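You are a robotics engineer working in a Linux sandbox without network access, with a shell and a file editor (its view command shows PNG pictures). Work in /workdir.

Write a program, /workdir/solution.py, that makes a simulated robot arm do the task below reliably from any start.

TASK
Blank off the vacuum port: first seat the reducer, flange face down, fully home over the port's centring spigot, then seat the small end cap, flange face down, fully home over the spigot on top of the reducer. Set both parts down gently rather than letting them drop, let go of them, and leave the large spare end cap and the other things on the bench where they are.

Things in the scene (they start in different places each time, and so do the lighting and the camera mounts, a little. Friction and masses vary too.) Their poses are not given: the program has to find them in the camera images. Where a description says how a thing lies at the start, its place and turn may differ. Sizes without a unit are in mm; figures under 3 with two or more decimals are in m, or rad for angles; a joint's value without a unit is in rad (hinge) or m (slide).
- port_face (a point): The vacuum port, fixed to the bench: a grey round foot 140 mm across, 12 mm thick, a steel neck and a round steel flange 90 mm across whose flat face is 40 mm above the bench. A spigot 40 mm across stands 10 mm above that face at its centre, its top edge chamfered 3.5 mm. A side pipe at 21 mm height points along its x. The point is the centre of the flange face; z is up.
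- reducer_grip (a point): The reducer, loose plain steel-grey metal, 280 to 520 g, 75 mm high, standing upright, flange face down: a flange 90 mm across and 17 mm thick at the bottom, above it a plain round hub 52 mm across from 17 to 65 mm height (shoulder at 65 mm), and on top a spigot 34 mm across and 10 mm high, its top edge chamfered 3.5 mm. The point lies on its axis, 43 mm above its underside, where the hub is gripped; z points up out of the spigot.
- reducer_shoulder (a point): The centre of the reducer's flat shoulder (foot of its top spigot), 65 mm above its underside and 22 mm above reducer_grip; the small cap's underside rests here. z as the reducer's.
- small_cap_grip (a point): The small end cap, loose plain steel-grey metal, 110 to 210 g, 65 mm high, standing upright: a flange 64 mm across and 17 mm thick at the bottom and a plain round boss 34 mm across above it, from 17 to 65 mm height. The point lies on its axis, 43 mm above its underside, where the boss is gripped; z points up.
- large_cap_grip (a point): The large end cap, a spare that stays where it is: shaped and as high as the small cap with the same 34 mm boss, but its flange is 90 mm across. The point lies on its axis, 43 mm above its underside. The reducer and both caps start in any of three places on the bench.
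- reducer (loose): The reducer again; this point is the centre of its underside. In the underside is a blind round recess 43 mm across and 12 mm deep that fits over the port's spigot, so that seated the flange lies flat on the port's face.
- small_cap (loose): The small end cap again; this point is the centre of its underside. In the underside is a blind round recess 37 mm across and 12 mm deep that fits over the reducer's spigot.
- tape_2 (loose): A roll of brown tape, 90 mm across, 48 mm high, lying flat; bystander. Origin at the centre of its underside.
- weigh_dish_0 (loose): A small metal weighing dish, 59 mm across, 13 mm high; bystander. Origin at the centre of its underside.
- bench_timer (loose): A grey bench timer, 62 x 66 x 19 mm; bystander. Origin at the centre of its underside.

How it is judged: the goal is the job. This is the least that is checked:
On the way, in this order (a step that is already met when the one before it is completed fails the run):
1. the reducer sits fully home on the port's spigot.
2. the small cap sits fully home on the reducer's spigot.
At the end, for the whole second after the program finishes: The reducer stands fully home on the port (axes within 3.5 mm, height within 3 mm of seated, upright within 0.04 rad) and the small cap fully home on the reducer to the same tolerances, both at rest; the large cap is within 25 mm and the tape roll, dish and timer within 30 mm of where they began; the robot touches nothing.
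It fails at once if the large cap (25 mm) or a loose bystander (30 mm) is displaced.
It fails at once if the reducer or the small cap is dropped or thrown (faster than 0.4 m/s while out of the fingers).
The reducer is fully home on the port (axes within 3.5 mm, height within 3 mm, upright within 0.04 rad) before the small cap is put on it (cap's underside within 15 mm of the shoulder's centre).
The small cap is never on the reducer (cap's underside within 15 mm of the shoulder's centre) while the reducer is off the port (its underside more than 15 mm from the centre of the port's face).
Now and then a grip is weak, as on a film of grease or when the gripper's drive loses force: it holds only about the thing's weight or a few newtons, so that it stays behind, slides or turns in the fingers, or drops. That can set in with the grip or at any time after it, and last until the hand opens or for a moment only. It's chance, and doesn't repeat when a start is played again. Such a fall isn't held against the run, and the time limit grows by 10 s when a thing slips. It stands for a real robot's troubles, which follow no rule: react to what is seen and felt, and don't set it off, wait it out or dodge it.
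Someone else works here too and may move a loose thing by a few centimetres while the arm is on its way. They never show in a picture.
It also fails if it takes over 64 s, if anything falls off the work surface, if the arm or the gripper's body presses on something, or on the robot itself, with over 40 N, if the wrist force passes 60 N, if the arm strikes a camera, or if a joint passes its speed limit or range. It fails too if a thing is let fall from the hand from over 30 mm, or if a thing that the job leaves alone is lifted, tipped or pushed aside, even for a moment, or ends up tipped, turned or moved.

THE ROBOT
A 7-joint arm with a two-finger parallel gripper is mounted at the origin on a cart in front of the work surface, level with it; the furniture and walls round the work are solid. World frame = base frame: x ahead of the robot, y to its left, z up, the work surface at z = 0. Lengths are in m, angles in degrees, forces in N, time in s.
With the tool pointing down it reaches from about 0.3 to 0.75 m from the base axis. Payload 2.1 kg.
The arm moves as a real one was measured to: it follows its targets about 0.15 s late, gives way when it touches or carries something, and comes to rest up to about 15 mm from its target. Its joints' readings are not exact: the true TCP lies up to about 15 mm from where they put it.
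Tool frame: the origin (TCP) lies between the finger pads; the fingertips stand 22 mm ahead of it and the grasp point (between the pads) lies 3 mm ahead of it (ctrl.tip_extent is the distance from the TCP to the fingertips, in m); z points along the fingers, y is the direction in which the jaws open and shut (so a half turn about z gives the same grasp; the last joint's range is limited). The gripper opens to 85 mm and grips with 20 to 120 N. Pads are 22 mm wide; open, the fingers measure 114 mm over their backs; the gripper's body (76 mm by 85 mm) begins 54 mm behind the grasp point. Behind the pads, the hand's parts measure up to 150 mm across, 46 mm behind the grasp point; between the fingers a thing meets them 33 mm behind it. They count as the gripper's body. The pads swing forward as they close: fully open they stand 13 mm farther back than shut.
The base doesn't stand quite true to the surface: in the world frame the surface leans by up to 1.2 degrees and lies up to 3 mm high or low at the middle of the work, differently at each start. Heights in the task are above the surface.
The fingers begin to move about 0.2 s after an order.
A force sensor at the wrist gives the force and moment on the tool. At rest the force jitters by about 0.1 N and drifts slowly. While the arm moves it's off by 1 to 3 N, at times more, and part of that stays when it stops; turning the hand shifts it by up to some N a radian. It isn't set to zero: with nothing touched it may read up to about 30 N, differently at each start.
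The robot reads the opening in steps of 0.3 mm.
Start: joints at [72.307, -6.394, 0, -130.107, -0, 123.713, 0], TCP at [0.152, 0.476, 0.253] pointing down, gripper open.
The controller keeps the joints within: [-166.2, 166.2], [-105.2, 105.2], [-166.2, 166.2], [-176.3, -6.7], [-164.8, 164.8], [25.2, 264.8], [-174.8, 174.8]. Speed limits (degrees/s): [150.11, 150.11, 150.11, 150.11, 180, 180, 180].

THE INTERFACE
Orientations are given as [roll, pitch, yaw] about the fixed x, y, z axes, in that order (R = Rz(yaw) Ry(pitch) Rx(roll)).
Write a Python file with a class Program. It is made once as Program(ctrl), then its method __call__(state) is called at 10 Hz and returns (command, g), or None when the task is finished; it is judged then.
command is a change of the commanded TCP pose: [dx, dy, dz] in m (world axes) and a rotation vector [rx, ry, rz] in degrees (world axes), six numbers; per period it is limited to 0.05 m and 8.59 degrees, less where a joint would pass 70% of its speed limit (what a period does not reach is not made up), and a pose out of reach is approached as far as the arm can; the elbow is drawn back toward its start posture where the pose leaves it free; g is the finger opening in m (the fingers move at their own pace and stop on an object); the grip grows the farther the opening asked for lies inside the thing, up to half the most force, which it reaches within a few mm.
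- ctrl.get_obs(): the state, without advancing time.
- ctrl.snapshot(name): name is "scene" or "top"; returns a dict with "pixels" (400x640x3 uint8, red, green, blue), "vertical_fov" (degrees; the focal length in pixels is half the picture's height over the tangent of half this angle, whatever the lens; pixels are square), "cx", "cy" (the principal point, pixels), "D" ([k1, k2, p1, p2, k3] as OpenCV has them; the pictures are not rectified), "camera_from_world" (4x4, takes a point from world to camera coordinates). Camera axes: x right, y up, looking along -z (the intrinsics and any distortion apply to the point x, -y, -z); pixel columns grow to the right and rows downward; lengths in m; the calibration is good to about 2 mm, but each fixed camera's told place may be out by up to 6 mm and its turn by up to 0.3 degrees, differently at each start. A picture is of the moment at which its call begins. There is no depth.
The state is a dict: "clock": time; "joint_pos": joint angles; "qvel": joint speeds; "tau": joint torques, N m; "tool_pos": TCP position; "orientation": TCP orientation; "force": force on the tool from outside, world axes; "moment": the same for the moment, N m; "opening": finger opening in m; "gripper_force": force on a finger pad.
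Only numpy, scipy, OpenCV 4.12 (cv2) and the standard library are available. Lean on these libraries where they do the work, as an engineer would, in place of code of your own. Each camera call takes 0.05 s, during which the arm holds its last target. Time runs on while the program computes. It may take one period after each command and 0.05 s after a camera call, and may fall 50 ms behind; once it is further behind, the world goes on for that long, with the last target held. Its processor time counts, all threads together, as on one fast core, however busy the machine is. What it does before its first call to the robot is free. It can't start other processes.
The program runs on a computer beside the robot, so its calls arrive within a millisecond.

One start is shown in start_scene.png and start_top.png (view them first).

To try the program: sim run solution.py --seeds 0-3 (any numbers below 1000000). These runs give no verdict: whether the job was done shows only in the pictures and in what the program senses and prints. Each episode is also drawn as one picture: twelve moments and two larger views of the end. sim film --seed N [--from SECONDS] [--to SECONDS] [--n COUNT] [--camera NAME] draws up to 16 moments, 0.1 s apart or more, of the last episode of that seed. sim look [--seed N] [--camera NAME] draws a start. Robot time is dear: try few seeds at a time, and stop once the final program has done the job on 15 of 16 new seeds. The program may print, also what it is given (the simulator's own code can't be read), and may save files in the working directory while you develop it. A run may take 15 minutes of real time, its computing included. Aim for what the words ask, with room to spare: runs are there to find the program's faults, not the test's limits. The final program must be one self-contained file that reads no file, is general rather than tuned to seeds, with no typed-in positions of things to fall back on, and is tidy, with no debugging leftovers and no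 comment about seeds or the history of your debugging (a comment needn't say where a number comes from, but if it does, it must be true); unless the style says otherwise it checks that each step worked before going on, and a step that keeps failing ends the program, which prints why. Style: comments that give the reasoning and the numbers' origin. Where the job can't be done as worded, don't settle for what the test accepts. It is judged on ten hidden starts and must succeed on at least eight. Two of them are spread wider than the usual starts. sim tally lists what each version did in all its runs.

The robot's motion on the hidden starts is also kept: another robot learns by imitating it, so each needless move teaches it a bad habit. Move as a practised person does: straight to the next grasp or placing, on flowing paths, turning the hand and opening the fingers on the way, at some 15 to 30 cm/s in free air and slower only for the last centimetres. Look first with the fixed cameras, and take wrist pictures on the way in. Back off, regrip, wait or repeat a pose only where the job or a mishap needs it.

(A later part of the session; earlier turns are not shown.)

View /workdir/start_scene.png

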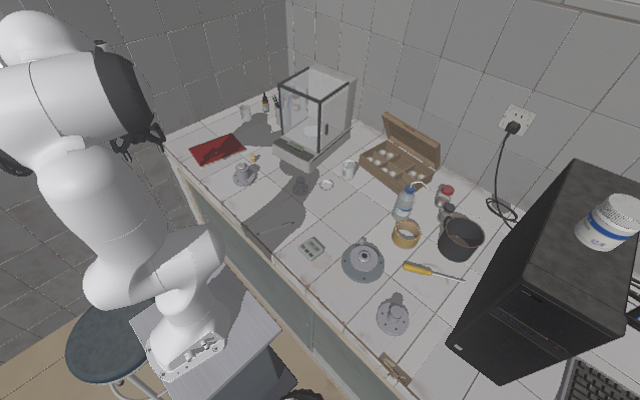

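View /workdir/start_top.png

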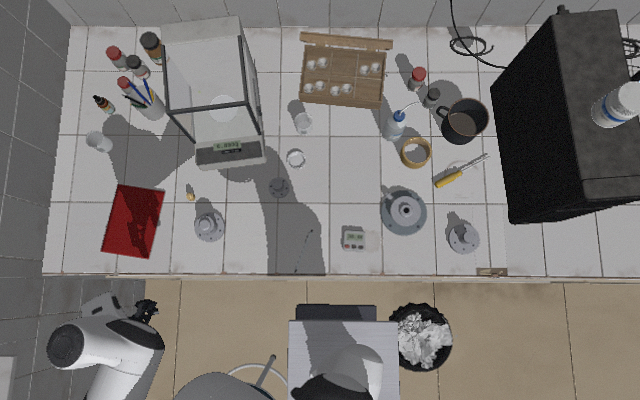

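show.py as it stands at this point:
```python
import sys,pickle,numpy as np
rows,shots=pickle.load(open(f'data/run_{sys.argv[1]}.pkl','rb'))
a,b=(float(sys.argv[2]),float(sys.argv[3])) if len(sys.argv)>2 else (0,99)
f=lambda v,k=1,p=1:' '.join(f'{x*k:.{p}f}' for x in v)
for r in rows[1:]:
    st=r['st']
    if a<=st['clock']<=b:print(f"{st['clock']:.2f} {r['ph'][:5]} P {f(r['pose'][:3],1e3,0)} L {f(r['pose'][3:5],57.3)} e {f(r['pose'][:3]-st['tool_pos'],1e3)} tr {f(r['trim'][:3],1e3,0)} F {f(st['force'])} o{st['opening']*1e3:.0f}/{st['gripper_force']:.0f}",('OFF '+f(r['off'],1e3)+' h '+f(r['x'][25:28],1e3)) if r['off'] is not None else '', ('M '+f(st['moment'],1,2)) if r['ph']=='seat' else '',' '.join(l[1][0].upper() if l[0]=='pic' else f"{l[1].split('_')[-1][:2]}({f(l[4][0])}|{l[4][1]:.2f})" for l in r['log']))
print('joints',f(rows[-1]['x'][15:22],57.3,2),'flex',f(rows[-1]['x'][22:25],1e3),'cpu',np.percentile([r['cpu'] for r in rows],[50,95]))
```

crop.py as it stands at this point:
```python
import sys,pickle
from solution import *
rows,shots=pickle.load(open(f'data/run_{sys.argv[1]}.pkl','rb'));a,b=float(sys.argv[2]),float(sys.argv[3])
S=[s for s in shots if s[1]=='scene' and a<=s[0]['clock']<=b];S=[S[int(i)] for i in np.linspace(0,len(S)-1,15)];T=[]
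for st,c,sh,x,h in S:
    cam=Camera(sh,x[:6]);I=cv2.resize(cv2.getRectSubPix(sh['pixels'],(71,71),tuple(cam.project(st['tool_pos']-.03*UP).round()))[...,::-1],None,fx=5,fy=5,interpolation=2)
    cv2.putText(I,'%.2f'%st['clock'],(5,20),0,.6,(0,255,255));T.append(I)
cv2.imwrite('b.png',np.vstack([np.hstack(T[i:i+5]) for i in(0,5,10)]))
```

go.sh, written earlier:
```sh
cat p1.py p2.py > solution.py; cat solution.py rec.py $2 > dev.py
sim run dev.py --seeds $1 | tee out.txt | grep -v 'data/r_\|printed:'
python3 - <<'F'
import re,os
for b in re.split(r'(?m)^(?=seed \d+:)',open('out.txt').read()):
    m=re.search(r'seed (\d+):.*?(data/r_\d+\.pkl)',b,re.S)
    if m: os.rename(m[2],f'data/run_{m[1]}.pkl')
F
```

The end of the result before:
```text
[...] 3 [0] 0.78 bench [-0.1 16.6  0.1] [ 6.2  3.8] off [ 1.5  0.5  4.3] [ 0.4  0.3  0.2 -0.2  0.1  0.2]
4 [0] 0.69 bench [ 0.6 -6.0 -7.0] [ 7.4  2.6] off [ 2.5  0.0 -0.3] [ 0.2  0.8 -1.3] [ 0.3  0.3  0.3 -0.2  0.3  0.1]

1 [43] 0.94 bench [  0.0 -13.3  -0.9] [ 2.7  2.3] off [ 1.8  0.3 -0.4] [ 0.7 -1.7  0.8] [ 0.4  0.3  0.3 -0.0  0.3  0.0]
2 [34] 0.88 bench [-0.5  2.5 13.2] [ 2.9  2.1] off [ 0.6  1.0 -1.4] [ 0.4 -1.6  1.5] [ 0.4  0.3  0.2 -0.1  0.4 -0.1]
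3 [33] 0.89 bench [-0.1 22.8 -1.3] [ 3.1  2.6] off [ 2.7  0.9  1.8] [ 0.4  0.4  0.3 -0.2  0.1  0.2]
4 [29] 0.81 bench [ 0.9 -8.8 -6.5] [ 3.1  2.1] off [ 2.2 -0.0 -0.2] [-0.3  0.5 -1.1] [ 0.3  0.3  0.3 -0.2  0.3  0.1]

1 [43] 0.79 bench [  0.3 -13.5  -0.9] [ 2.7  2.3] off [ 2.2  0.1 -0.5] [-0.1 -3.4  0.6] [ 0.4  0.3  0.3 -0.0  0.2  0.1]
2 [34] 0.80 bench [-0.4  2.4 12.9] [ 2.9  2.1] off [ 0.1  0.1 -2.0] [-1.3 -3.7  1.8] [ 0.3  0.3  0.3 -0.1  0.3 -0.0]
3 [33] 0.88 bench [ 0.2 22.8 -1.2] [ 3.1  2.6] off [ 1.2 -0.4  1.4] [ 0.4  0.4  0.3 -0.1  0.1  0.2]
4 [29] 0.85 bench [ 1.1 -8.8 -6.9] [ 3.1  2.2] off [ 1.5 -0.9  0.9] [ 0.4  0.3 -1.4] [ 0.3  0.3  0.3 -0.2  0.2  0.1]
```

```bash
cd /workdir; cat > summ.py <<'E'
import sys,pickle,numpy as np
f=lambda v,k=1,p=1:' '.join(f'{x*k:.{p}f}' for x in v)
for sd in sys.argv[1:]:
    rows,_=pickle.load(open(f'data/run_{sd}.pkl','rb'));o=[]
    for a,b,c in zip(rows,rows[1:],rows[2:]):
        if a['ph']=='pick' and b['ph']=='carry':o.append('grip('+f(b['x'][25:28:2],1e3)+')')
        if a['ph']=='seat' and b['ph']=='let_go':o.append('home('+f(a['off']+c['st']['tool_pos']-a['st']['tool_pos'],1e3)+' h '+f(a['x'][25:28:2],1e3)+')')
    H=[l[4][1] for r in rows for l in r['log'] if l[0]=='best' and l[1]=='watch_home'];H=np.array(H).reshape(-1,2)
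    print(sd,*o,'deny',''.join('X' if a<max(b-.1,.2) else '.' for a,b in H))
E
bash go.sh 5-8; bash go.sh 11;bash go.sh 20; python3 summ.py 5 6 7 8 11 20
```

```text
seed 5: ran (16.92 s, 0.47 s of it while the program computed)
  peaks (forces smoothed over 0.04 s; joint_speed as a share of its limit): {'wrist_N': 10.19, 'joint_speed': 0.36}
    Both parts are home.
seed 6: ran (19.24 s, 0.54 s of it while the program computed)
  peaks (forces smoothed over 0.04 s; joint_speed as a share of its limit): {'wrist_N': 9.71, 'joint_speed': 0.22}
    The reducer has slipped out of the fingers.
    Both parts are home.
seed 7: ran (20.75 s, 0.5 s of it while the program computed)
  peaks (forces smoothed over 0.04 s; joint_speed as a share of its limit): {'wrist_N': 11.3, 'joint_speed': 0.38}
    Both parts are home.
seed 8: ran (17.85 s, 0.45 s of it while the program computed)
  peaks (forces smoothed over 0.04 s; joint_speed as a share of its limit): {'wrist_N': 10.19, 'joint_speed': 0.21}; upsets: ['reducer was moved 16 mm at 1.6 s']
    Both parts are home.
seed 5 drawn, picture: /workdir/pics/film_35_5.png
seed 6 drawn, picture: /workdir/pics/film_35_6.png
seed 7 drawn, picture: /workdir/pics/film_35_7.png
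seed 8 drawn, picture: /workdir/pics/film_35_8.png
4 run
seed 11: ran (20.05 s, 0.5 s of it while the program computed)
  peaks (forces smoothed over 0.04 s; joint_speed as a share of its limit): {'wrist_N': 10.21, 'joint_speed': 0.38}
    Both parts are home.
seed 11 drawn, picture: /workdir/pics/film_36_11.png
1 run
seed 20: ran (17.68 s, 0.38 s of it while the program computed)
  peaks (forces smoothed over 0.04 s; joint_speed as a share of its limit): {'wrist_N': 10.86, 'joint_speed': 0.23}; upsets: ['reducer was moved 26 mm at 1.1 s']
    Both parts are home.
seed 20 drawn, picture: /workdir/pics/film_37_20.png
1 run
5 grip(-5.4 53.0) home(1.1 1.9 -2.1 h -5.8 52.1) grip(-4.2 51.8) home(0.2 0.6 1.5 h -3.9 51.4) deny .................
6 grip(-4.5 53.2) grip(-2.5 53.0) home(1.0 0.9 -0.4 h -3.4 51.6) grip(-3.1 52.0) home(2.7 0.7 0.6 h -2.3 51.9) deny ...X.........
7 grip(-1.6 56.3) home(-0.2 -0.0 1.1 h -1.3 55.7) grip(-4.4 51.9) home(-1.4 -0.2 2.6 h -5.8 49.6) deny .....................
8 grip(-3.7 53.1) home(-0.4 0.2 -0.2 h -4.3 52.0) grip(-0.8 52.0) home(0.6 -0.5 0.4 h 0.5 52.4) deny ...X..........
11 grip(-1.0 55.8) home(1.6 -0.3 2.4 h -0.8 55.2) grip(-3.4 52.9) home(-2.0 -0.2 -0.8 h -4.1 51.9) deny ....................
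20 grip(-3.0 52.9) home(0.5 1.6 -0.9 h -3.6 51.8) grip(-3.5 50.9) home(1.8 -0.4 -0.3 h -1.3 52.3) deny ...X...........
```

```bash
cd /workdir; python3 show.py 6 1.5 8| cut -c1-220; echo;python3 show.py 7 4 20| cut -c1-130; python3 crop.py 6 2.3 5.5; for s in 6 8 20; do python3 show.py $s | grep ' ho(' | sed -n 4p; done
```

View /workdir/b.png

```text
1.54 pick P 311 453 170 L 0.3 0.4 e -4.8 1.5 -2.2 tr 5 1 2 F -0.8 5.3 2.0 o85/0   S co(0.5 -0.4|0.54) ha(0.3 -0.1|0.60) be(-0.3 0.1|0.61) be(-0.3 0.1|0.61)
1.69 pick P 352 447 157 L 0.4 0.7 e -4.8 1.7 -2.2 tr 5 1 2 F -3.2 6.1 0.4 o85/0   S co(0.4 -0.3|0.56) ha(0.1 0.0|0.60) be(-0.3 0.1|0.59) be(-0.3 0.1|0.60)
1.84 pick P 389 442 143 L 0.4 0.8 e -5.1 2.7 -2.5 tr 6 1 2 F -2.0 5.3 0.1 o85/0   T co(-0.8 0.1|0.75)
1.99 pick P 418 439 129 L 0.3 0.8 e -5.1 2.8 -2.4 tr 6 1 2 F -1.5 6.0 0.3 o85/0   S co(0.4 -0.3|0.55) ha(0.1 0.0|0.58) be(-0.1 0.1|0.64) be(-0.1 0.1|0.64)
2.14 pick P 437 437 118 L 0.1 0.8 e -5.1 2.8 -2.6 tr 6 -0 3 F -1.3 6.9 1.1 o85/0   S co(0.0 0.0|0.55) ha(0.1 0.1|0.58) be(0.0 0.0|0.64) be(0.0 0.0|0.64)
2.29 pick P 444 437 101 L -0.1 0.9 e -5.2 3.3 -2.7 tr 6 -1 3 F -1.7 6.7 1.2 o85/0   T co(-0.6 -0.1|0.75)
2.44 pick P 444 437 80 L -0.2 0.9 e -5.1 3.1 -2.8 tr 6 -1 4 F -2.7 5.9 0.2 o85/0   S co(0.1 0.1|0.57) ha(0.2 0.1|0.56) be(-0.2 0.0|0.65) be(-0.2 0.1|0.65)
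2.59 pick P 444 438 65 L -0.1 0.8 e -5.1 2.9 -3.0 tr 5 -3 5 F -2.2 6.5 0.5 o85/0   S co(0.3 0.0|0.59) ha(0.2 0.2|0.57) be(-0.1 0.0|0.66) be(-0.1 0.0|0.66)
2.74 pick P 444 437 59 L 0.1 0.7 e -5.1 3.0 -3.0 tr 5 -3 5 F -2.1 6.4 0.3 o85/0   T co(-0.3 -0.1|0.74)
2.89 pick P 444 437 56 L 0.2 0.7 e -5.1 3.0 -3.0 tr 5 -3 5 F -2.4 6.1 0.5 o85/0   
2.99 pick P 444 437 56 L 0.3 0.7 e -5.1 3.0 -3.0 tr 5 -3 5 F -2.3 6.2 1.0 o85/0   
3.09 pick P 444 438 56 L 0.5 0.8 e -5.1 3.0 -3.0 tr 5 -3 5 F -2.1 6.5 0.8 o73/0   
3.19 pick P 443 438 55 L 0.6 0.8 e -5.1 3.0 -3.0 tr 5 -3 5 F -2.1 6.5 1.1 o59/0   
3.29 pick P 444 438 57 L 0.8 0.8 e -5.1 3.1 -3.0 tr 5 -3 5 F -2.0 6.2 -1.0 o50/64   
3.39 carry P 444 438 56 L 0.8 0.9 e -5.0 2.9 -3.0 tr 4 -5 6 F -2.8 5.4 5.5 o50/65 OFF -102.6 382.2 -38.2 h -4.5 -0.0 53.2  S co(0.1 -0.1|0.56) ha(0.2 0.0|0.52) he(0.0 -0.2|0.67) he(-0.1 -0.2|0.67)
3.54 carry P 444 438 56 L 1.0 0.9 e -4.9 2.9 -3.0 tr 3 -6 6 F -2.2 6.5 1.1 o51/12 OFF -102.1 382.5 -38.1 h -4.4 -0.0 53.1  S co(-0.1 0.0|0.59) ha(0.2 0.0|0.54) he(-0.1 -0.2|0.67) he(-0.2 -0.2|0.67)
3.69 carry P 445 439 62 L 1.2 0.6 e -4.9 3.0 -3.1 tr 3 -7 7 F -3.0 6.1 -1.3 o51/9 OFF -101.6 383.0 -31.7 h -4.5 -0.0 53.1  T co(-0.3 0.1|0.76)
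3.84 carry P 444 439 87 L 1.2 0.4 e -5.0 3.2 -3.1 tr 2 -8 8 F -1.9 5.5 -0.7 o51/5 OFF -102.9 384.2 -36.8 h -4.8 -0.0 82.8  S co(-0.2 -0.1|0.61) ha(0.1 0.0|0.56) he(0.3 1.6|0.16) he(1.3 5.7|0.62)
3.99 let_g P 442 438 123 L 1.1 0.4 e -4.9 3.3 -3.0 tr 2 -8 8 F -2.6 6.7 1.6 o44/0   S co(0.2 -0.3|0.59) ha(0.0 -0.1|0.60) he(0.3 1.6|0.16) he(1.6 6.6|0.56)
4.14 let_g P 439 435 157 L 0.9 0.2 e -4.8 3.4 -3.0 tr 2 -8 8 F -1.9 6.1 1.6 o44/0   
4.24 let_g P 438 435 173 L 1.2 0.2 e -4.7 3.4 -3.0 tr 2 -8 8 F -1.8 6.4 1.3 o44/0   
4.34 let_g P 437 435 183 L 1.4 0.2 e -4.7 3.4 -3.0 tr 2 -8 8 F -1.7 6.8 1.8 o57/0   
4.44 come_ P 436 435 186 L 1.4 0.3 e -4.7 3.5 -3.0 tr 6 -5 5 F -2.4 6.2 1.7 o72/0   S co(0.1 -0.1|0.54) ha(-0.1 0.0|0.60)
4.59 come_ P 436 434 183 L 1.2 0.5 e -4.8 3.5 -2.9 tr 7 -4 3 F -2.3 5.7 0.9 o85/0   S co(0.0 -0.1|0.58) ha(-0.1 0.0|0.62)
4.74 come_ P 437 435 182 L 1.0 0.3 e -4.8 3.4 -3.0 tr 9 -3 2 F -2.3 6.0 0.3 o85/0   S co(0.2 -0.1|0.59) ha(0.0 0.1|0.62)
4.89 come_ P 442 438 191 L 0.9 -0.0 e -4.8 3.4 -3.0 tr 8 -3 1 F -1.5 6.4 1.0 o85/0   S co(0.4 -0.2|0.57) ha(-0.1 0.0|0.59)
5.04 pick P 444 439 196 L 0.7 -0.0 e -4.7 3.1 -3.1 tr 8 -3 0 F -2.1 6.5 1.2 o85/0   S ag(-1.2 0.0|0.61) S co(0.0 -0.1|0.49) ha(-0.1 0.0|0.59) be(0.0 0.0|0.61) be(0.0 0.0|0.61)
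5.24 pick P 444 438 194 L 0.6 0.1 e -4.8 3.5 -2.9 tr 7 -3 1 F -2.0 5.7 1.5 o85/0   S co(0.1 -0.2|0.52) ha(-0.1 -0.1|0.60) be(-0.1 0.0|0.61) be(-0.1 0.0|0.61)
5.39 pick P 441 438 180 L -0.2 0.6 e -5.0 3.7 -3.0 tr 7 -3 1 F -1.4 5.8 1.6 o85/0   T co(-0.4 0.4|0.74)
5.54 pick P 440 439 151 L -0.5 0.9 e -5.1 3.4 -3.1 tr 7 -3 2 F -1.7 5.8 2.8 o85/0   S co(0.2 0.0|0.54) ha(0.1 0.2|0.65) be(0.0 0.1|0.60) be(0.0 0.1|0.60)
5.69 pick P 440 438 116 L -0.5 1.0 e -5.2 3.2 -3.1 tr 6 -3 3 F -3.2 7.0 1.0 o85/0   S co(0.5 -0.1|0.56) ha(0.1 0.1|0.62) be(-0.1 0.1|0.61) be(-0.1 0.1|0.61)
5.84 pick P 440 438 90 L -0.3 1.0 e -5.3 3.3 -3.1 tr 6 -3 4 F -2.7 6.0 -0.5 o85/0   T co(-0.2 0.1|0.75)
5.99 pick P 440 439 75 L -0.0 0.9 e -5.3 3.1 -3.1 tr 5 -3 5 F -2.4 7.1 0.5 o85/0   S co(0.1 -0.1|0.57) ha(0.2 0.1|0.57) be(0.0 0.0|0.64) be(0.0 0.0|0.64)
6.14 pick P 440 439 66 L 0.2 0.8 e -5.3 3.0 -3.1 tr 5 -4 5 F -2.2 6.6 0.8 o85/0   S co(0.0 -0.1|0.56) ha(0.1 0.1|0.55) be(0.0 0.0|0.63) be(0.0 0.0|0.63)
6.29 pick P 439 440 60 L 0.3 0.8 e -5.4 3.0 -3.1 tr 5 -4 5 F -2.3 6.4 1.1 o85/0   T co(-0.2 0.1|0.73)
6.44 pick P 439 440 56 L 0.3 0.7 e -5.4 3.0 -3.1 tr 5 -4 5 F -2.6 6.5 0.7 o85/0   
6.54 pick P 439 440 55 L 0.4 0.7 e -5.4 3.0 -3.1 tr 5 -4 5 F -2.7 6.2 0.6 o85/0   
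6.64 pick P 439 440 55 L 0.4 0.7 e -5.4 3.0 -3.1 tr 5 -4 5 F -2.6 6.2 0.9 o73/0   
6.74 pick P 439 440 55 L 0.4 0.7 e -5.4 3.0 -3.1 tr 5 -4 5 F -2.3 6.4 0.9 o59/0   
6.84 pick P 439 441 56 L 0.5 0.6 e -5.4 3.0 -3.1 tr 5 -4 5 F -2.3 6.4 -1.1 o50/64   
6.94 carry P 439 440 56 L 0.5 0.6 e -5.3 3.0 -3.1 tr 5 -5 6 F -2.7 6.1 3.8 o50/64 OFF -105.6 385.8 -38.4 h -2.5 -0.0 53.0  S co(0.2 -0.1|0.55) ha(0.1 -0.1|0.52) he(0.0 -0.1|0.65) he(0.0 -0.2|0.65)
7.09 carry P 439 440 56 L 0.5 0.6 e -5.2 3.0 -3.0 tr 4 -6 6 F -2.7 6.3 1.9 o50/64 OFF -105.5 385.9 -38.3 h -2.4 -0.0 53.0  S co(0.0 -0.1|0.55) ha(0.1 -0.1|0.52) he(0.0 -0.1|0.65) he(-0.1 -0.0|0.65)
7.24 carry P 439 440 60 L 0.6 0.6 e -5.2 3.0 -3.0 tr 4 -6 8 F -3.0 6.2 -5.3 o50/64 OFF -105.7 386.0 -34.0 h -2.3 -0.0 53.1  T co(0.0 0.2|0.74)
7.39 carry P 439 441 82 L 0.8 0.6 e -5.2 3.1 -3.1 tr 4 -7 10 F -2.4 7.4 -3.2 o50/64 OFF -106.0 387.2 -12.0 h -2.3 -0.0 53.0  S co(-0.1 0.1|0.58) ha(0.1 0.0|0.53) he(-0.2 -0.1|0.63) he(-0.2 -0.2|0.63)
7.54 carry P 438 441 118 L 1.0 0.6 e -5.3 3.5 -3.0 tr 4 -7 10 F -2.6 6.7 -3.2 o50/64 OFF -107.0 387.0 24.3 h -2.5 -0.0 52.7  S co(-0.4 0.1|0.59) ha(0.0 0.0|0.55) he(-0.5 -0.1|0.67) he(-0.5 -0.1|0.67)
7.69 carry P 440 432 150 L 0.8 0.6 e -5.2 3.8 -3.1 tr 4 -8 9 F -1.8 7.8 -0.9 o50/64 OFF -104.8 377.6 55.9 h -2.5 -0.0 52.7  T co(-0.2 0.2|0.75)
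7.84 carry P 448 408 163 L 0.4 0.6 e -5.0 4.3 -2.8 tr 4 -8 8 F -2.7 6.7 -1.1 o50/64 OFF -97.4 353.1 69.3 h -2.9 -0.1 52.3  S co(-0.1 -0.2|0.56) ha(0.1 -0.1|0.54) he(-0.6 -0.2|0.59) he(-0.6 -0.2|0.59)
7.99 carry P 459 371 162 L -0.1 0.9 e -4.8 4.7 -2.7 tr 4 -8 8 F -2.6 6.1 -3.8 o50/63 OFF -87.0 315.6 68.1 h -3.1 -0.1 52.1  S co(-0.2 0.0|0.60) ha(0.2 0.0|0.54) he(-0.3 -0.1|0.73) he(-0.4 -0.1|0.73)
joints 0.42 0.22 0.24 -0.03 0.11 -0.07 0.02 flex 0.8 2.3 0.2 cpu [0.01980321 0.06298013]

4.05 pick P 397 -172 58 L -0.3 0.0 e -0.7 5.6 -2.0 tr 4 -8 0 F 1.9 -4.4 -0.4 o85/0   T co(-0.2 -0.7|0.76)
4.20 pick P 396 -174 48 L -0.6 0.2 e -0.9 5.4 -2.0 tr 5 -6 2 F 1.1 -5.7 0.3 o85/0   S co(0.2 -0.3|0.80) ha(0.0 0.3|0.53) be(-0.2 -
4.35 pick P 397 -175 45 L -0.4 0.0 e -1.0 5.3 -1.9 tr 4 -4 4 F 1.3 -5.2 0.5 o85/0   S co(0.1 -0.4|0.81) ha(0.0 0.2|0.52) be(-0.2 -
4.50 pick P 399 -175 44 L -0.1 -0.1 e -0.7 5.4 -2.1 tr 3 -2 6 F 1.4 -5.0 0.4 o85/0   T co(-0.2 -0.4|0.76)
4.65 pick P 400 -174 44 L 0.2 -0.2 e -0.9 5.3 -2.1 tr 2 -1 8 F 1.2 -4.9 0.4 o85/0   S co(0.0 -0.4|0.81) ha(0.0 0.3|0.54) be(-0.2 -
4.80 pick P 402 -172 47 L 0.5 -0.7 e -1.0 5.2 -2.1 tr 0 0 9 F 1.0 -5.0 1.1 o85/0   S co(0.1 -0.3|0.81) ha(-0.1 0.3|0.52) be(-0.1 -
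4.95 pick P 403 -171 49 L 1.0 -1.1 e -0.8 5.3 -2.3 tr -2 0 9 F 1.5 -5.3 0.6 o85/0   T co(-0.2 -0.3|0.77)
5.10 pick P 400 -169 51 L 1.3 -1.2 e -0.9 5.2 -2.2 tr -2 0 9 F 1.3 -4.7 0.7 o85/0   S co(0.1 -0.4|0.81) ha(0.0 0.2|0.51) be(0.0 -0
5.25 pick P 398 -168 52 L 1.4 -1.2 e -0.9 5.3 -2.2 tr -2 0 9 F 1.5 -5.5 0.7 o85/0   
5.35 pick P 397 -168 52 L 1.4 -1.2 e -0.9 5.3 -2.2 tr -2 0 9 F 1.2 -5.5 0.4 o85/0   
5.45 pick P 397 -167 52 L 1.5 -1.2 e -0.9 5.3 -2.2 tr -2 0 9 F 1.5 -5.0 0.6 o73/0   
5.55 pick P 397 -167 52 L 1.6 -1.1 e -0.9 5.3 -2.2 tr -2 0 9 F 1.4 -5.0 0.4 o59/0   
5.65 pick P 398 -167 53 L 1.6 -1.3 e -0.8 5.4 -2.2 tr -2 0 9 F 2.1 -5.8 -2.2 o49/64   
5.75 carry P 397 -166 53 L 1.7 -1.2 e -0.9 5.3 -2.1 tr -1 -1 7 F 0.7 -5.8 3.3 o49/65 OFF -282.7 -160.0 -45.7 h -1.6 -0.0 56.3  S c
5.90 carry P 397 -166 53 L 1.8 -1.2 e -0.7 5.4 -2.3 tr -1 -2 7 F 1.8 -5.0 -1.4 o49/64 OFF -282.6 -160.0 -45.5 h -1.7 -0.0 56.2  T 
6.05 carry P 396 -168 57 L 1.2 -1.1 e -0.7 5.4 -2.3 tr -1 -3 9 F 0.8 -4.9 -5.2 o49/64 OFF -283.6 -161.5 -41.1 h -1.6 -0.0 56.2  S 
6.20 carry P 398 -167 76 L 1.0 -1.2 e -0.6 5.5 -2.5 tr -1 -3 10 F 1.9 -4.3 -4.0 o49/64 OFF -281.3 -160.7 -22.0 h -1.5 -0.0 56.1  S
6.35 carry P 400 -165 108 L 1.4 -1.8 e -0.4 5.6 -2.6 tr -1 -4 11 F 1.1 -5.6 -2.4 o49/64 OFF -278.6 -159.1 10.2 h -1.5 -0.0 56.0  T
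6.50 carry P 407 -160 141 L 2.2 -2.6 e -0.1 6.0 -2.4 tr -1 -5 10 F 0.1 -5.5 -1.1 o49/64 OFF -270.7 -152.9 43.4 h -1.3 -0.0 55.9  S
6.65 carry P 424 -149 157 L 2.0 -3.0 e -0.0 6.4 -2.7 tr -1 -6 8 F 1.2 -5.3 -1.2 o49/64 OFF -253.8 -141.7 59.6 h -1.2 -0.0 55.7  S 
6.80 carry P 449 -133 159 L 1.4 -2.7 e -0.6 6.3 -2.6 tr 0 -6 7 F 0.2 -6.2 -2.3 o49/64 OFF -228.3 -126.3 60.7 h -1.1 -0.0 55.8  T c
6.95 carry P 486 -111 155 L 1.0 -2.4 e -0.6 6.8 -2.6 tr 1 -6 7 F 0.7 -4.4 -3.1 o49/64 OFF -191.9 -105.3 56.9 h -1.1 -0.1 55.7  S c
7.10 carry P 525 -89 151 L 0.9 -2.1 e -1.0 7.4 -3.2 tr 2 -6 6 F 1.3 -4.1 -2.8 o49/64 OFF -152.8 -83.3 52.8 h -1.2 -0.1 55.6  S co(
7.25 carry P 563 -69 149 L 1.0 -2.1 e -1.4 7.4 -3.3 tr 3 -6 6 F 1.5 -5.3 -3.0 o49/64 OFF -115.5 -62.5 50.9 h -1.1 -0.1 55.7  T co(
7.40 carry P 599 -47 148 L 1.1 -2.1 e -1.5 7.9 -3.4 tr 4 -6 6 F 2.2 -4.7 -4.6 o49/64 OFF -79.1 -41.1 50.7 h -1.2 -0.1 55.7  S co(0
7.55 carry P 632 -28 148 L 1.3 -2.0 e -1.6 8.3 -3.6 tr 5 -7 6 F 2.0 -4.6 -2.5 o49/64 OFF -46.3 -21.7 49.9 h -1.2 -0.1 55.6  S co(0
7.70 carry P 656 -15 142 L 1.3 -1.8 e -2.2 8.2 -3.7 tr 6 -7 7 F 2.8 -3.9 -2.9 o49/64 OFF -22.3 -8.5 44.1 h -1.2 -0.1 55.7  T co(0.
7.85 carry P 673 -7 132 L 1.2 -1.4 e -2.3 8.6 -3.4 tr 6 -8 8 F 2.5 -4.1 -3.7 o49/64 OFF -6.0 -0.8 34.0 h -1.2 -0.1 55.7  S co(0.4 
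8.00 carry P 682 -5 121 L 1.1 -1.4 e -2.5 8.8 -3.4 tr 5 -8 10 F 1.9 -5.0 -3.1 o49/64 OFF 2.9 1.6 23.5 h -1.2 -0.1 55.7  S co(0.6 0
8.15 carry P 682 -5 115 L 1.0 -1.0 e -2.7 8.6 -3.3 tr 4 -8 11 F 0.8 -4.9 -4.1 o49/64 OFF 3.0 1.1 17.3 h -1.2 -0.1 55.7  T co(0.4 0
8.30 carry P 682 -5 114 L 1.2 -1.0 e -2.6 8.7 -3.3 tr 3 -9 11 F 1.3 -5.3 -3.6 o49/64 OFF 3.0 1.2 16.5 h -1.2 -0.1 55.7  S co(0.4 0
8.45 carry P 683 -5 113 L 1.5 -1.2 e -2.5 8.7 -3.4 tr 1 -9 10 F 1.6 -4.9 -3.2 o49/64 OFF 3.6 1.3 15.4 h -1.3 -0.1 55.7  S co(0.6 0
8.60 carry P 681 -5 110 L 1.6 -1.3 e -2.6 8.6 -3.3 tr 0 -9 10 F 1.4 -5.1 -2.9 o49/64 OFF 2.6 1.2 12.4 h -1.3 -0.1 55.7  T co(0.3 0
8.75 seat P 680 -5 108 L 1.7 -1.3 e -2.7 8.7 -3.3 tr -0 -10 11 F 1.4 -5.1 -3.5 o49/64 OFF 1.3 1.5 10.2 h -1.3 -0.1 55.7 M -0.17 0.
8.90 seat P 680 -5 107 L 1.6 -1.3 e -2.7 8.7 -3.3 tr -1 -10 12 F 1.4 -5.0 -3.4 o49/64 OFF 1.0 1.5 9.8 h -1.3 -0.1 55.7 M -0.16 0.0
9.00 seat P 680 -5 107 L 1.5 -1.5 e -2.7 8.7 -3.3 tr -1 -11 12 F 1.8 -4.6 -3.1 o49/64 OFF 1.7 1.1 9.3 h -1.3 -0.1 55.7 M -0.15 0.0
9.10 seat P 680 -6 105 L 1.3 -1.7 e -2.7 8.7 -3.3 tr -1 -11 12 F 1.8 -5.1 -3.8 o49/64 OFF 1.7 0.5 7.5 h -1.3 -0.1 55.7 M -0.16 0.0
9.20 seat P 679 -6 102 L 1.3 -1.7 e -2.7 8.7 -3.3 tr -1 -11 12 F 1.7 -5.0 -3.7 o49/64 OFF 0.4 0.2 4.8 h -1.3 -0.1 55.7 M -0.16 0.0
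9.30 seat P 678 -6 100 L 1.2 -1.8 e -2.7 8.7 -3.2 tr -1 -11 12 F 1.8 -5.3 -3.2 o49/64 OFF -0.4 0.0 2.5 h -1.3 -0.1 55.7 M -0.23 -0
9.40 seat P 678 -6 99 L 1.2 -2.0 e -2.7 8.7 -3.2 tr -1 -11 12 F 1.0 -5.2 0.5 o49/64 OFF -0.3 -0.1 1.3 h -1.3 -0.1 55.7 M -0.20 0.2
9.50 let_g P 678 -6 98 L 1.3 -2.0 e -2.5 8.8 -3.7 tr -1 -11 12 F 1.1 -5.3 1.6 o49/64   
9.60 let_g P 678 -6 98 L 1.3 -2.0 e -2.5 8.8 -3.7 tr -1 -11 12 F 0.3 -4.8 4.1 o49/65   
9.70 let_g P 679 -6 98 L 1.3 -2.1 e -2.5 8.8 -3.7 tr -1 -11 12 F 0.5 -5.0 2.8 o49/65   
9.80 let_g P 680 -6 99 L 1.3 -2.4 e -2.5 8.8 -3.7 tr -1 -11 12 F 1.3 -5.1 0.5 o63/0   
9.90 let_g P 680 -6 99 L 1.4 -2.5 e -2.5 8.8 -3.7 tr -3 -10 11 F 1.6 -5.2 0.6 o77/0   
10.00 let_g P 681 -6 100 L 1.4 -2.6 e -2.5 8.8 -3.7 tr -4 -11 11 F 1.2 -4.9 0.2 o85/0   
10.10 let_g P 681 -6 103 L 1.3 -2.7 e -2.5 8.8 -3.7 tr -4 -11 11 F 1.2 -5.0 -0.9 o85/0   
10.20 let_g P 680 -6 112 L 1.2 -2.5 e -2.4 8.8 -3.7 tr -4 -10 10 F 1.1 -5.2 -1.2 o85/0   
10.30 pick P 678 -7 127 L 1.1 -2.3 e -2.2 8.8 -3.6 tr -4 -10 9 F 1.1 -4.2 -0.3 o85/0   S co(0.5 0.0|0.45) ha(-0.1 -0.1|0.42) be(0.
10.45 pick P 676 -7 153 L 0.8 -2.2 e -2.2 8.6 -3.6 tr -4 -10 7 F 2.3 -5.8 1.8 o85/0   T co(0.2 0.3|0.72) be(0.0 -0.1|0.51) be(0.0 
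10.60 pick P 668 -0 169 L 0.6 -1.1 e -2.2 8.8 -3.4 tr -3 -10 6 F 1.4 -6.4 1.5 o79/0   S co(0.2 0.0|0.40) ha(-0.2 -0.3|0.44) be(0.0
10.75 pick P 658 20 176 L 0.6 -0.9 e -2.5 8.8 -3.2 tr -3 -10 6 F 1.4 -5.8 1.1 o67/0   S co(0.4 0.1|0.39) ha(-0.1 0.0|0.42) be(0.0 
10.90 pick P 635 49 174 L 0.7 0.1 e -3.2 8.5 -3.1 tr -3 -10 6 F 1.2 -5.0 0.3 o67/0   T co(0.1 0.3|0.62) be(0.0 0.0|0.50) be(0.0 0.
11.05 pick P 607 83 172 L 0.6 0.5 e -3.8 8.0 -3.1 tr -4 -10 6 F 1.6 -3.1 0.3 o67/0   S co(0.4 0.0|0.44) ha(0.0 0.2|0.54) be(0.1 -0
11.20 pick P 578 116 173 L 0.4 0.4 e -4.0 7.4 -2.8 tr -4 -11 6 F -0.2 -4.3 1.5 o67/0   S co(0.4 -0.1|0.38) ha(0.2 -0.1|0.50) be(0.
11.35 pick P 549 147 174 L 0.4 0.3 e -4.2 7.1 -2.7 tr -3 -11 6 F 1.1 -4.3 1.0 o67/0   T co(-0.1 -0.2|0.75) be(0.0 0.0|0.50) be(0.0
11.50 pick P 520 178 175 L 0.3 0.1 e -4.4 6.4 -2.5 tr -3 -11 6 F 1.2 -4.3 0.8 o67/0   S co(1.0 0.1|0.42) ha(0.2 -0.1|0.46) be(0.0 
11.65 pick P 491 209 169 L 0.2 -0.2 e -4.9 5.9 -2.4 tr -2 -10 5 F 1.4 -3.5 0.7 o67/0   S co(0.2 0.2|0.40) ha(0.0 0.0|0.51) be(0.1 
11.80 pick P 462 240 156 L 0.1 -0.4 e -5.3 5.6 -2.3 tr -1 -10 5 F 0.5 -5.5 -0.4 o67/0   T co(-0.2 0.0|0.72) be(-1.2 1.1|0.06) be(-
11.95 pick P 435 271 144 L 0.1 -0.6 e -5.6 4.9 -2.3 tr 0 -10 5 F 1.8 -3.5 0.0 o67/0   S co(0.1 -0.1|0.46) ha(0.3 0.1|0.50) be(0.0 
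12.10 pick P 412 297 133 L 0.2 -1.0 e -5.8 4.3 -2.3 tr 2 -9 4 F 0.5 -3.5 0.2 o67/0   S co(0.2 0.0|0.42) ha(0.2 0.0|0.53) be(0.1 0.
12.25 pick P 397 316 121 L 0.3 -1.1 e -6.2 4.3 -2.2 tr 4 -7 3 F 1.3 -4.0 1.1 o67/0   T co(-0.4 0.3|0.71) be(-0.1 0.0|0.56) be(-0.1
12.40 pick P 389 328 108 L 0.5 -1.0 e -6.1 3.9 -2.3 tr 5 -5 4 F 0.7 -4.0 0.6 o67/0   S co(0.6 -0.2|0.35) ha(0.5 0.0|0.56) be(0.0 0
12.55 pick P 387 333 93 L 0.7 -1.0 e -6.0 3.7 -2.3 tr 6 -4 3 F 0.8 -4.5 0.2 o67/0   S co(0.6 -0.2|0.27) ha(0.4 0.0|0.56) be(0.1 0.
12.70 pick P 387 334 75 L 0.9 -0.8 e -6.2 4.1 -2.3 tr 8 -3 3 F 0.6 -4.9 0.3 o67/0   T co(-0.5 0.2|0.70) be(-0.1 0.1|0.56) be(-0.1 
12.85 pick P 390 334 62 L 1.1 -0.8 e -5.9 3.9 -2.3 tr 9 -2 4 F 1.0 -4.5 -0.2 o67/0   S co(0.5 -0.4|0.33) ha(0.5 0.0|0.57) be(-0.1 
13.00 pick P 392 337 56 L 1.1 -0.7 e -5.8 3.8 -2.4 tr 9 -2 4 F 1.6 -4.6 0.3 o67/0   S co(0.8 -0.3|0.27) ha(0.4 0.0|0.56) be(0.0 0.
13.15 pick P 394 340 54 L 1.1 -0.8 e -5.8 3.8 -2.4 tr 9 -2 4 F 1.2 -4.6 0.5 o67/0   
13.25 pick P 395 340 54 L 1.0 -0.9 e -5.8 3.8 -2.5 tr 9 -2 4 F 1.4 -4.7 0.6 o67/0   
13.35 pick P 396 340 54 L 1.0 -1.0 e -5.8 3.8 -2.5 tr 9 -2 4 F 1.4 -5.0 0.6 o54/0   
13.45 pick P 396 340 54 L 0.9 -1.0 e -5.8 3.8 -2.5 tr 9 -2 4 F 1.5 -4.9 0.6 o39/0   
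13.55 pick P 397 340 55 L 0.9 -1.2 e -5.8 3.8 -2.5 tr 9 -2 4 F 1.6 -4.6 -0.6 o32/59   
13.65 carry P 396 340 54 L 0.8 -1.2 e -6.0 4.0 -2.5 tr 7 -4 5 F 1.0 -5.1 1.2 o32/60 OFF -282.7 343.1 -104.4 h -4.4 0.0 51.9  T co(
13.80 carry P 397 340 55 L 0.7 -1.3 e -5.7 3.9 -2.4 tr 6 -5 6 F 1.0 -4.8 1.6 o32/60 OFF -282.1 343.1 -104.3 h -4.4 -0.0 52.1  S co
13.95 carry P 397 340 61 L 0.8 -1.0 e -5.5 3.8 -2.4 tr 5 -5 7 F 0.5 -4.8 -2.8 o32/59 OFF -282.0 343.1 -98.1 h -4.4 -0.0 52.1  S co
14.10 carry P 398 340 85 L 0.8 -1.0 e -5.6 3.9 -2.4 tr 4 -6 8 F 1.3 -4.7 -1.2 o32/59 OFF -281.8 342.8 -74.3 h -4.4 -0.0 52.1  T co
14.25 carry P 397 339 120 L 0.7 -1.3 e -5.3 4.2 -2.4 tr 4 -6 8 F 0.1 -5.0 -0.5 o32/59 OFF -282.7 342.5 -39.1 h -4.3 -0.0 51.8  S c
14.40 carry P 401 330 154 L 0.6 -1.6 e -5.0 4.7 -2.6 tr 3 -6 7 F 1.6 -3.5 -0.3 o32/59 OFF -278.5 333.4 -4.0 h -4.4 -0.1 51.3  S co
14.55 carry P 416 311 185 L 0.4 -1.7 e -5.1 4.7 -2.6 tr 3 -6 7 F 1.2 -2.9 -1.0 o32/59 OFF -263.4 314.1 26.2 h -4.2 -0.1 51.4  T co
14.70 carry P 439 283 206 L 0.3 -1.6 e -5.0 5.9 -2.5 tr 3 -6 6 F 0.6 -4.7 1.3 o32/59 OFF -240.6 286.0 47.6 h -4.7 -0.1 50.8  S co(
14.85 carry P 465 248 215 L 0.3 -1.5 e -4.5 6.7 -2.4 tr 3 -5 6 F 2.9 -5.2 0.6 o32/59 OFF -215.7 251.8 57.2 h -5.0 -0.1 50.5  S co(
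15.00 carry P 490 216 215 L 0.4 -1.3 e -4.4 6.7 -2.2 tr 4 -5 5 F 0.9 -5.5 -0.3 o32/59 OFF -190.7 219.8 57.4 h -4.9 -0.1 50.5  T co
15.15 carry P 518 187 210 L 0.5 -1.1 e -4.2 7.8 -2.1 tr 4 -5 5 F 1.8 -4.6 -1.2 o32/59 OFF -163.4 190.9 52.6 h -5.4 -0.2 50.0  S co
15.30 carry P 546 155 208 L 0.5 -1.0 e -4.0 8.4 -2.7 tr 4 -5 5 F 2.8 -5.9 0.2 o32/59 OFF -135.7 159.4 50.4 h -5.9 -0.2 49.8  S co(
15.45 carry P 573 123 209 L 0.6 -1.1 e -3.7 8.4 -2.5 tr 4 -6 5 F 1.8 -4.0 -1.7 o33/19 OFF -108.6 126.6 51.5 h -5.9 -0.2 49.8  T co
15.60 carry P 600 91 210 L 0.7 -1.1 e -3.1 8.8 -2.4 tr 5 -6 5 F 0.5 -5.7 -1.3 o33/19 OFF -81.8 94.8 52.6 h -5.9 -0.3 49.6  S co(0.
15.75 carry P 626 59 210 L 0.8 -1.2 e -2.6 9.1 -2.7 tr 5 -6 5 F 3.0 -6.8 -1.5 o33/19 OFF -55.1 63.4 52.5 h -5.9 -0.3 49.5  S co(0.
15.90 carry P 650 31 209 L 0.9 -1.1 e -2.5 9.0 -2.6 tr 5 -6 4 F 2.0 -5.5 -0.1 o33/19 OFF -31.4 35.5 51.5 h -5.9 -0.3 49.5  T co(0.
16.05 carry P 668 12 202 L 1.0 -0.9 e -2.3 9.1 -2.9 tr 6 -7 5 F 0.7 -6.1 0.5 o33/19 OFF -13.5 16.0 44.6 h -5.9 -0.3 49.5  S co(1.0
16.20 carry P 681 -0 191 L 0.9 -0.9 e -2.2 9.3 -3.0 tr 5 -7 6 F 2.3 -6.0 -1.5 o33/19 OFF -0.6 4.0 33.8 h -5.9 -0.3 49.5  S co(0.8 
16.35 carry P 686 -4 182 L 0.9 -0.6 e -2.6 9.1 -2.9 tr 4 -8 7 F 1.6 -5.9 -2.2 o33/19 OFF 3.9 -0.2 24.3 h -5.8 -0.3 49.6  T co(0.2 
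16.50 carry P 686 -3 177 L 1.1 -0.3 e -2.4 9.1 -3.0 tr 2 -8 7 F 1.4 -4.9 -0.9 o33/19 OFF 3.8 1.0 19.3 h -5.8 -0.3 49.5  S co(0.6 0
16.65 carry P 686 -3 175 L 1.2 -0.5 e -2.4 9.2 -2.8 tr 0 -9 7 F 1.6 -4.7 -0.2 o33/19 OFF 4.1 1.5 17.5 h -5.8 -0.3 49.6  S co(0.4 0
16.80 carry P 685 -4 170 L 1.3 -0.7 e -2.6 9.2 -2.8 tr -1 -9 8 F 1.9 -5.2 -0.8 o33/19 OFF 3.3 0.9 12.6 h -5.8 -0.3 49.6  T co(0.0 
16.95 carry P 684 -4 166 L 1.3 -0.8 e -2.6 9.2 -2.8 tr -2 -9 9 F 0.9 -5.7 -0.8 o32/64 OFF 2.6 0.8 8.9 h -5.8 -0.3 49.6  S co(0.5 0
17.10 carry P 684 -4 167 L 1.4 -0.9 e -2.6 9.2 -2.8 tr -3 -9 10 F 1.6 -5.1 -0.9 o32/61 OFF 2.6 0.9 9.3 h -5.8 -0.3 49.6  S co(0.6 
17.25 carry P 684 -2 169 L 1.5 -1.0 e -2.7 9.2 -2.7 tr -4 -10 9 F 1.7 -5.1 -0.5 o32/61 OFF 2.3 2.1 11.3 h -5.8 -0.3 49.6  T co(0.0
17.40 seat P 683 -3 170 L 1.3 -1.0 e -2.7 9.2 -2.5 tr -4 -11 9 F 1.2 -5.2 -0.7 o32/61 OFF 0.9 1.8 12.9 h -5.8 -0.3 49.6 M -0.13 0.
17.55 seat P 681 -4 171 L 1.1 -0.9 e -2.7 9.2 -2.5 tr -4 -11 9 F 1.6 -4.8 -0.7 o32/61 OFF -0.6 0.6 13.3 h -5.8 -0.3 49.6 M -0.14 0
17.65 seat P 681 -4 169 L 1.0 -0.9 e -2.7 9.2 -2.5 tr -3 -11 8 F 1.8 -5.2 -0.6 o32/61 OFF -1.2 0.2 12.0 h -5.8 -0.3 49.6 M -0.14 -
17.75 seat P 680 -4 167 L 1.0 -1.1 e -2.7 9.2 -2.5 tr -3 -11 8 F 2.4 -5.1 0.4 o32/61 OFF -1.3 0.0 9.1 h -5.8 -0.3 49.6 M -0.24 -0.
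17.85 seat P 680 -4 164 L 1.0 -1.3 e -2.7 9.2 -2.5 tr -3 -11 8 F 2.3 -5.3 -1.5 o32/61 OFF -1.4 -0.2 6.2 h -5.8 -0.3 49.6 M -0.24 -
17.95 seat P 680 -4 161 L 1.0 -1.5 e -2.7 9.2 -2.4 tr -3 -11 8 F 3.0 -5.2 -0.4 o32/61 OFF -1.6 -0.3 3.8 h -5.8 -0.3 49.6 M -0.23 -
18.05 seat P 680 -4 160 L 1.0 -1.5 e -2.7 9.2 -2.4 tr -3 -11 8 F 0.7 -5.6 5.7 o32/62 OFF -1.5 -0.2 2.7 h -5.8 -0.3 49.6 M -0.23 0.
18.15 let_g P 680 -4 159 L 1.1 -1.5 e -2.5 9.4 -3.6 tr -3 -11 8 F 0.1 -5.4 6.3 o32/62   
18.25 let_g P 680 -4 159 L 1.1 -1.5 e -2.5 9.4 -3.6 tr -3 -11 8 F 0.2 -5.6 7.0 o32/62   
18.35 let_g P 681 -4 159 L 1.1 -1.8 e -2.5 9.4 -3.6 tr -3 -11 8 F 0.2 -5.1 5.5 o32/62   
18.45 let_g P 680 -4 158 L 1.2 -1.7 e -2.5 9.4 -3.5 tr -3 -11 7 F 0.9 -5.2 0.5 o45/0   
18.55 let_g P 680 -4 157 L 1.2 -1.7 e -2.5 9.4 -3.5 tr -3 -11 9 F 1.3 -5.1 0.3 o60/0   
18.65 let_g P 680 -4 160 L 1.1 -1.8 e -2.5 9.4 -3.5 tr -3 -11 10 F 2.3 -4.7 -0.8 o67/0   
18.75 let_g P 680 -4 169 L 1.0 -1.9 e -2.4 9.4 -3.5 tr -3 -11 10 F 1.5 -5.6 -1.2 o67/0   
18.85 come_ P 679 -4 186 L 0.8 -1.9 e -2.3 9.5 -3.5 tr -3 -11 9 F 3.0 -5.1 1.6 o67/0   S co(0.5 0.1|0.44) ha(-0.1 -0.1|0.45) ho(0.
19.00 come_ P 678 -5 215 L 0.5 -1.9 e -2.2 9.7 -3.4 tr -2 -11 6 F 1.9 -5.3 1.5 o67/0   S co(0.4 0.4|0.38) ha(-0.2 -0.1|0.44) ho(0.
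19.15 come_ P 676 -5 230 L 0.4 -1.7 e -2.1 9.9 -3.4 tr -1 -11 5 F 2.2 -5.5 1.2 o67/0   S co(0.5 0.1|0.38) ha(-0.2 -0.1|0.42) ho(-0
19.30 come_ P 676 -5 233 L 0.5 -1.5 e -2.0 9.8 -3.6 tr 1 -10 4 F 1.7 -5.1 0.7 o67/0   S co(0.6 0.3|0.54) ha(-0.1 0.1|0.42) ho(-0.0
19.45 - P 676 -5 233 L 0.6 -1.5 e -2.0 9.8 -3.6 tr 1 -10 4 F 1.3 -5.2 0.3 o67/0   
joints 0.22 0.23 0.47 -0.20 0.28 0.14 0.03 flex -1.2 0.9 0.7 cpu [0.02129235 0.07883612]
11.99 pick P 537 -17 177 L -0.1 0.9 e 0.0 8.1 -2.4 tr -2 -9 5 F -2.5 4.2 1.3 o67/0   T co(-0.3 -0.2|0.75) ho(0.5 0.3|0.08) ho(-0.2 6.9|0.16)
9.05 pick P 618 -97 173 L -0.5 0.9 e 0.5 7.6 -2.9 tr -5 -7 6 F -0.2 2.0 4.8 o67/0   T co(-0.4 -0.3|0.66) be(0.0 0.0|0.58) be(0.0 0.0|0.58) ho(-0.9 0.3|0.11) ho(5.3 -2.5|0.18)
8.38 pick P 569 -46 177 L -1.2 -0.4 e -0.7 5.1 -3.1 tr -3 -6 6 F 6.7 -0.3 1.7 o67/0   T co(-0.1 0.0|0.72) be(0.0 0.0|0.43) be(0.0 0.0|0.43) ho(0.9 0.3|0.13) ho(2.8 -5.5|0.18)
```

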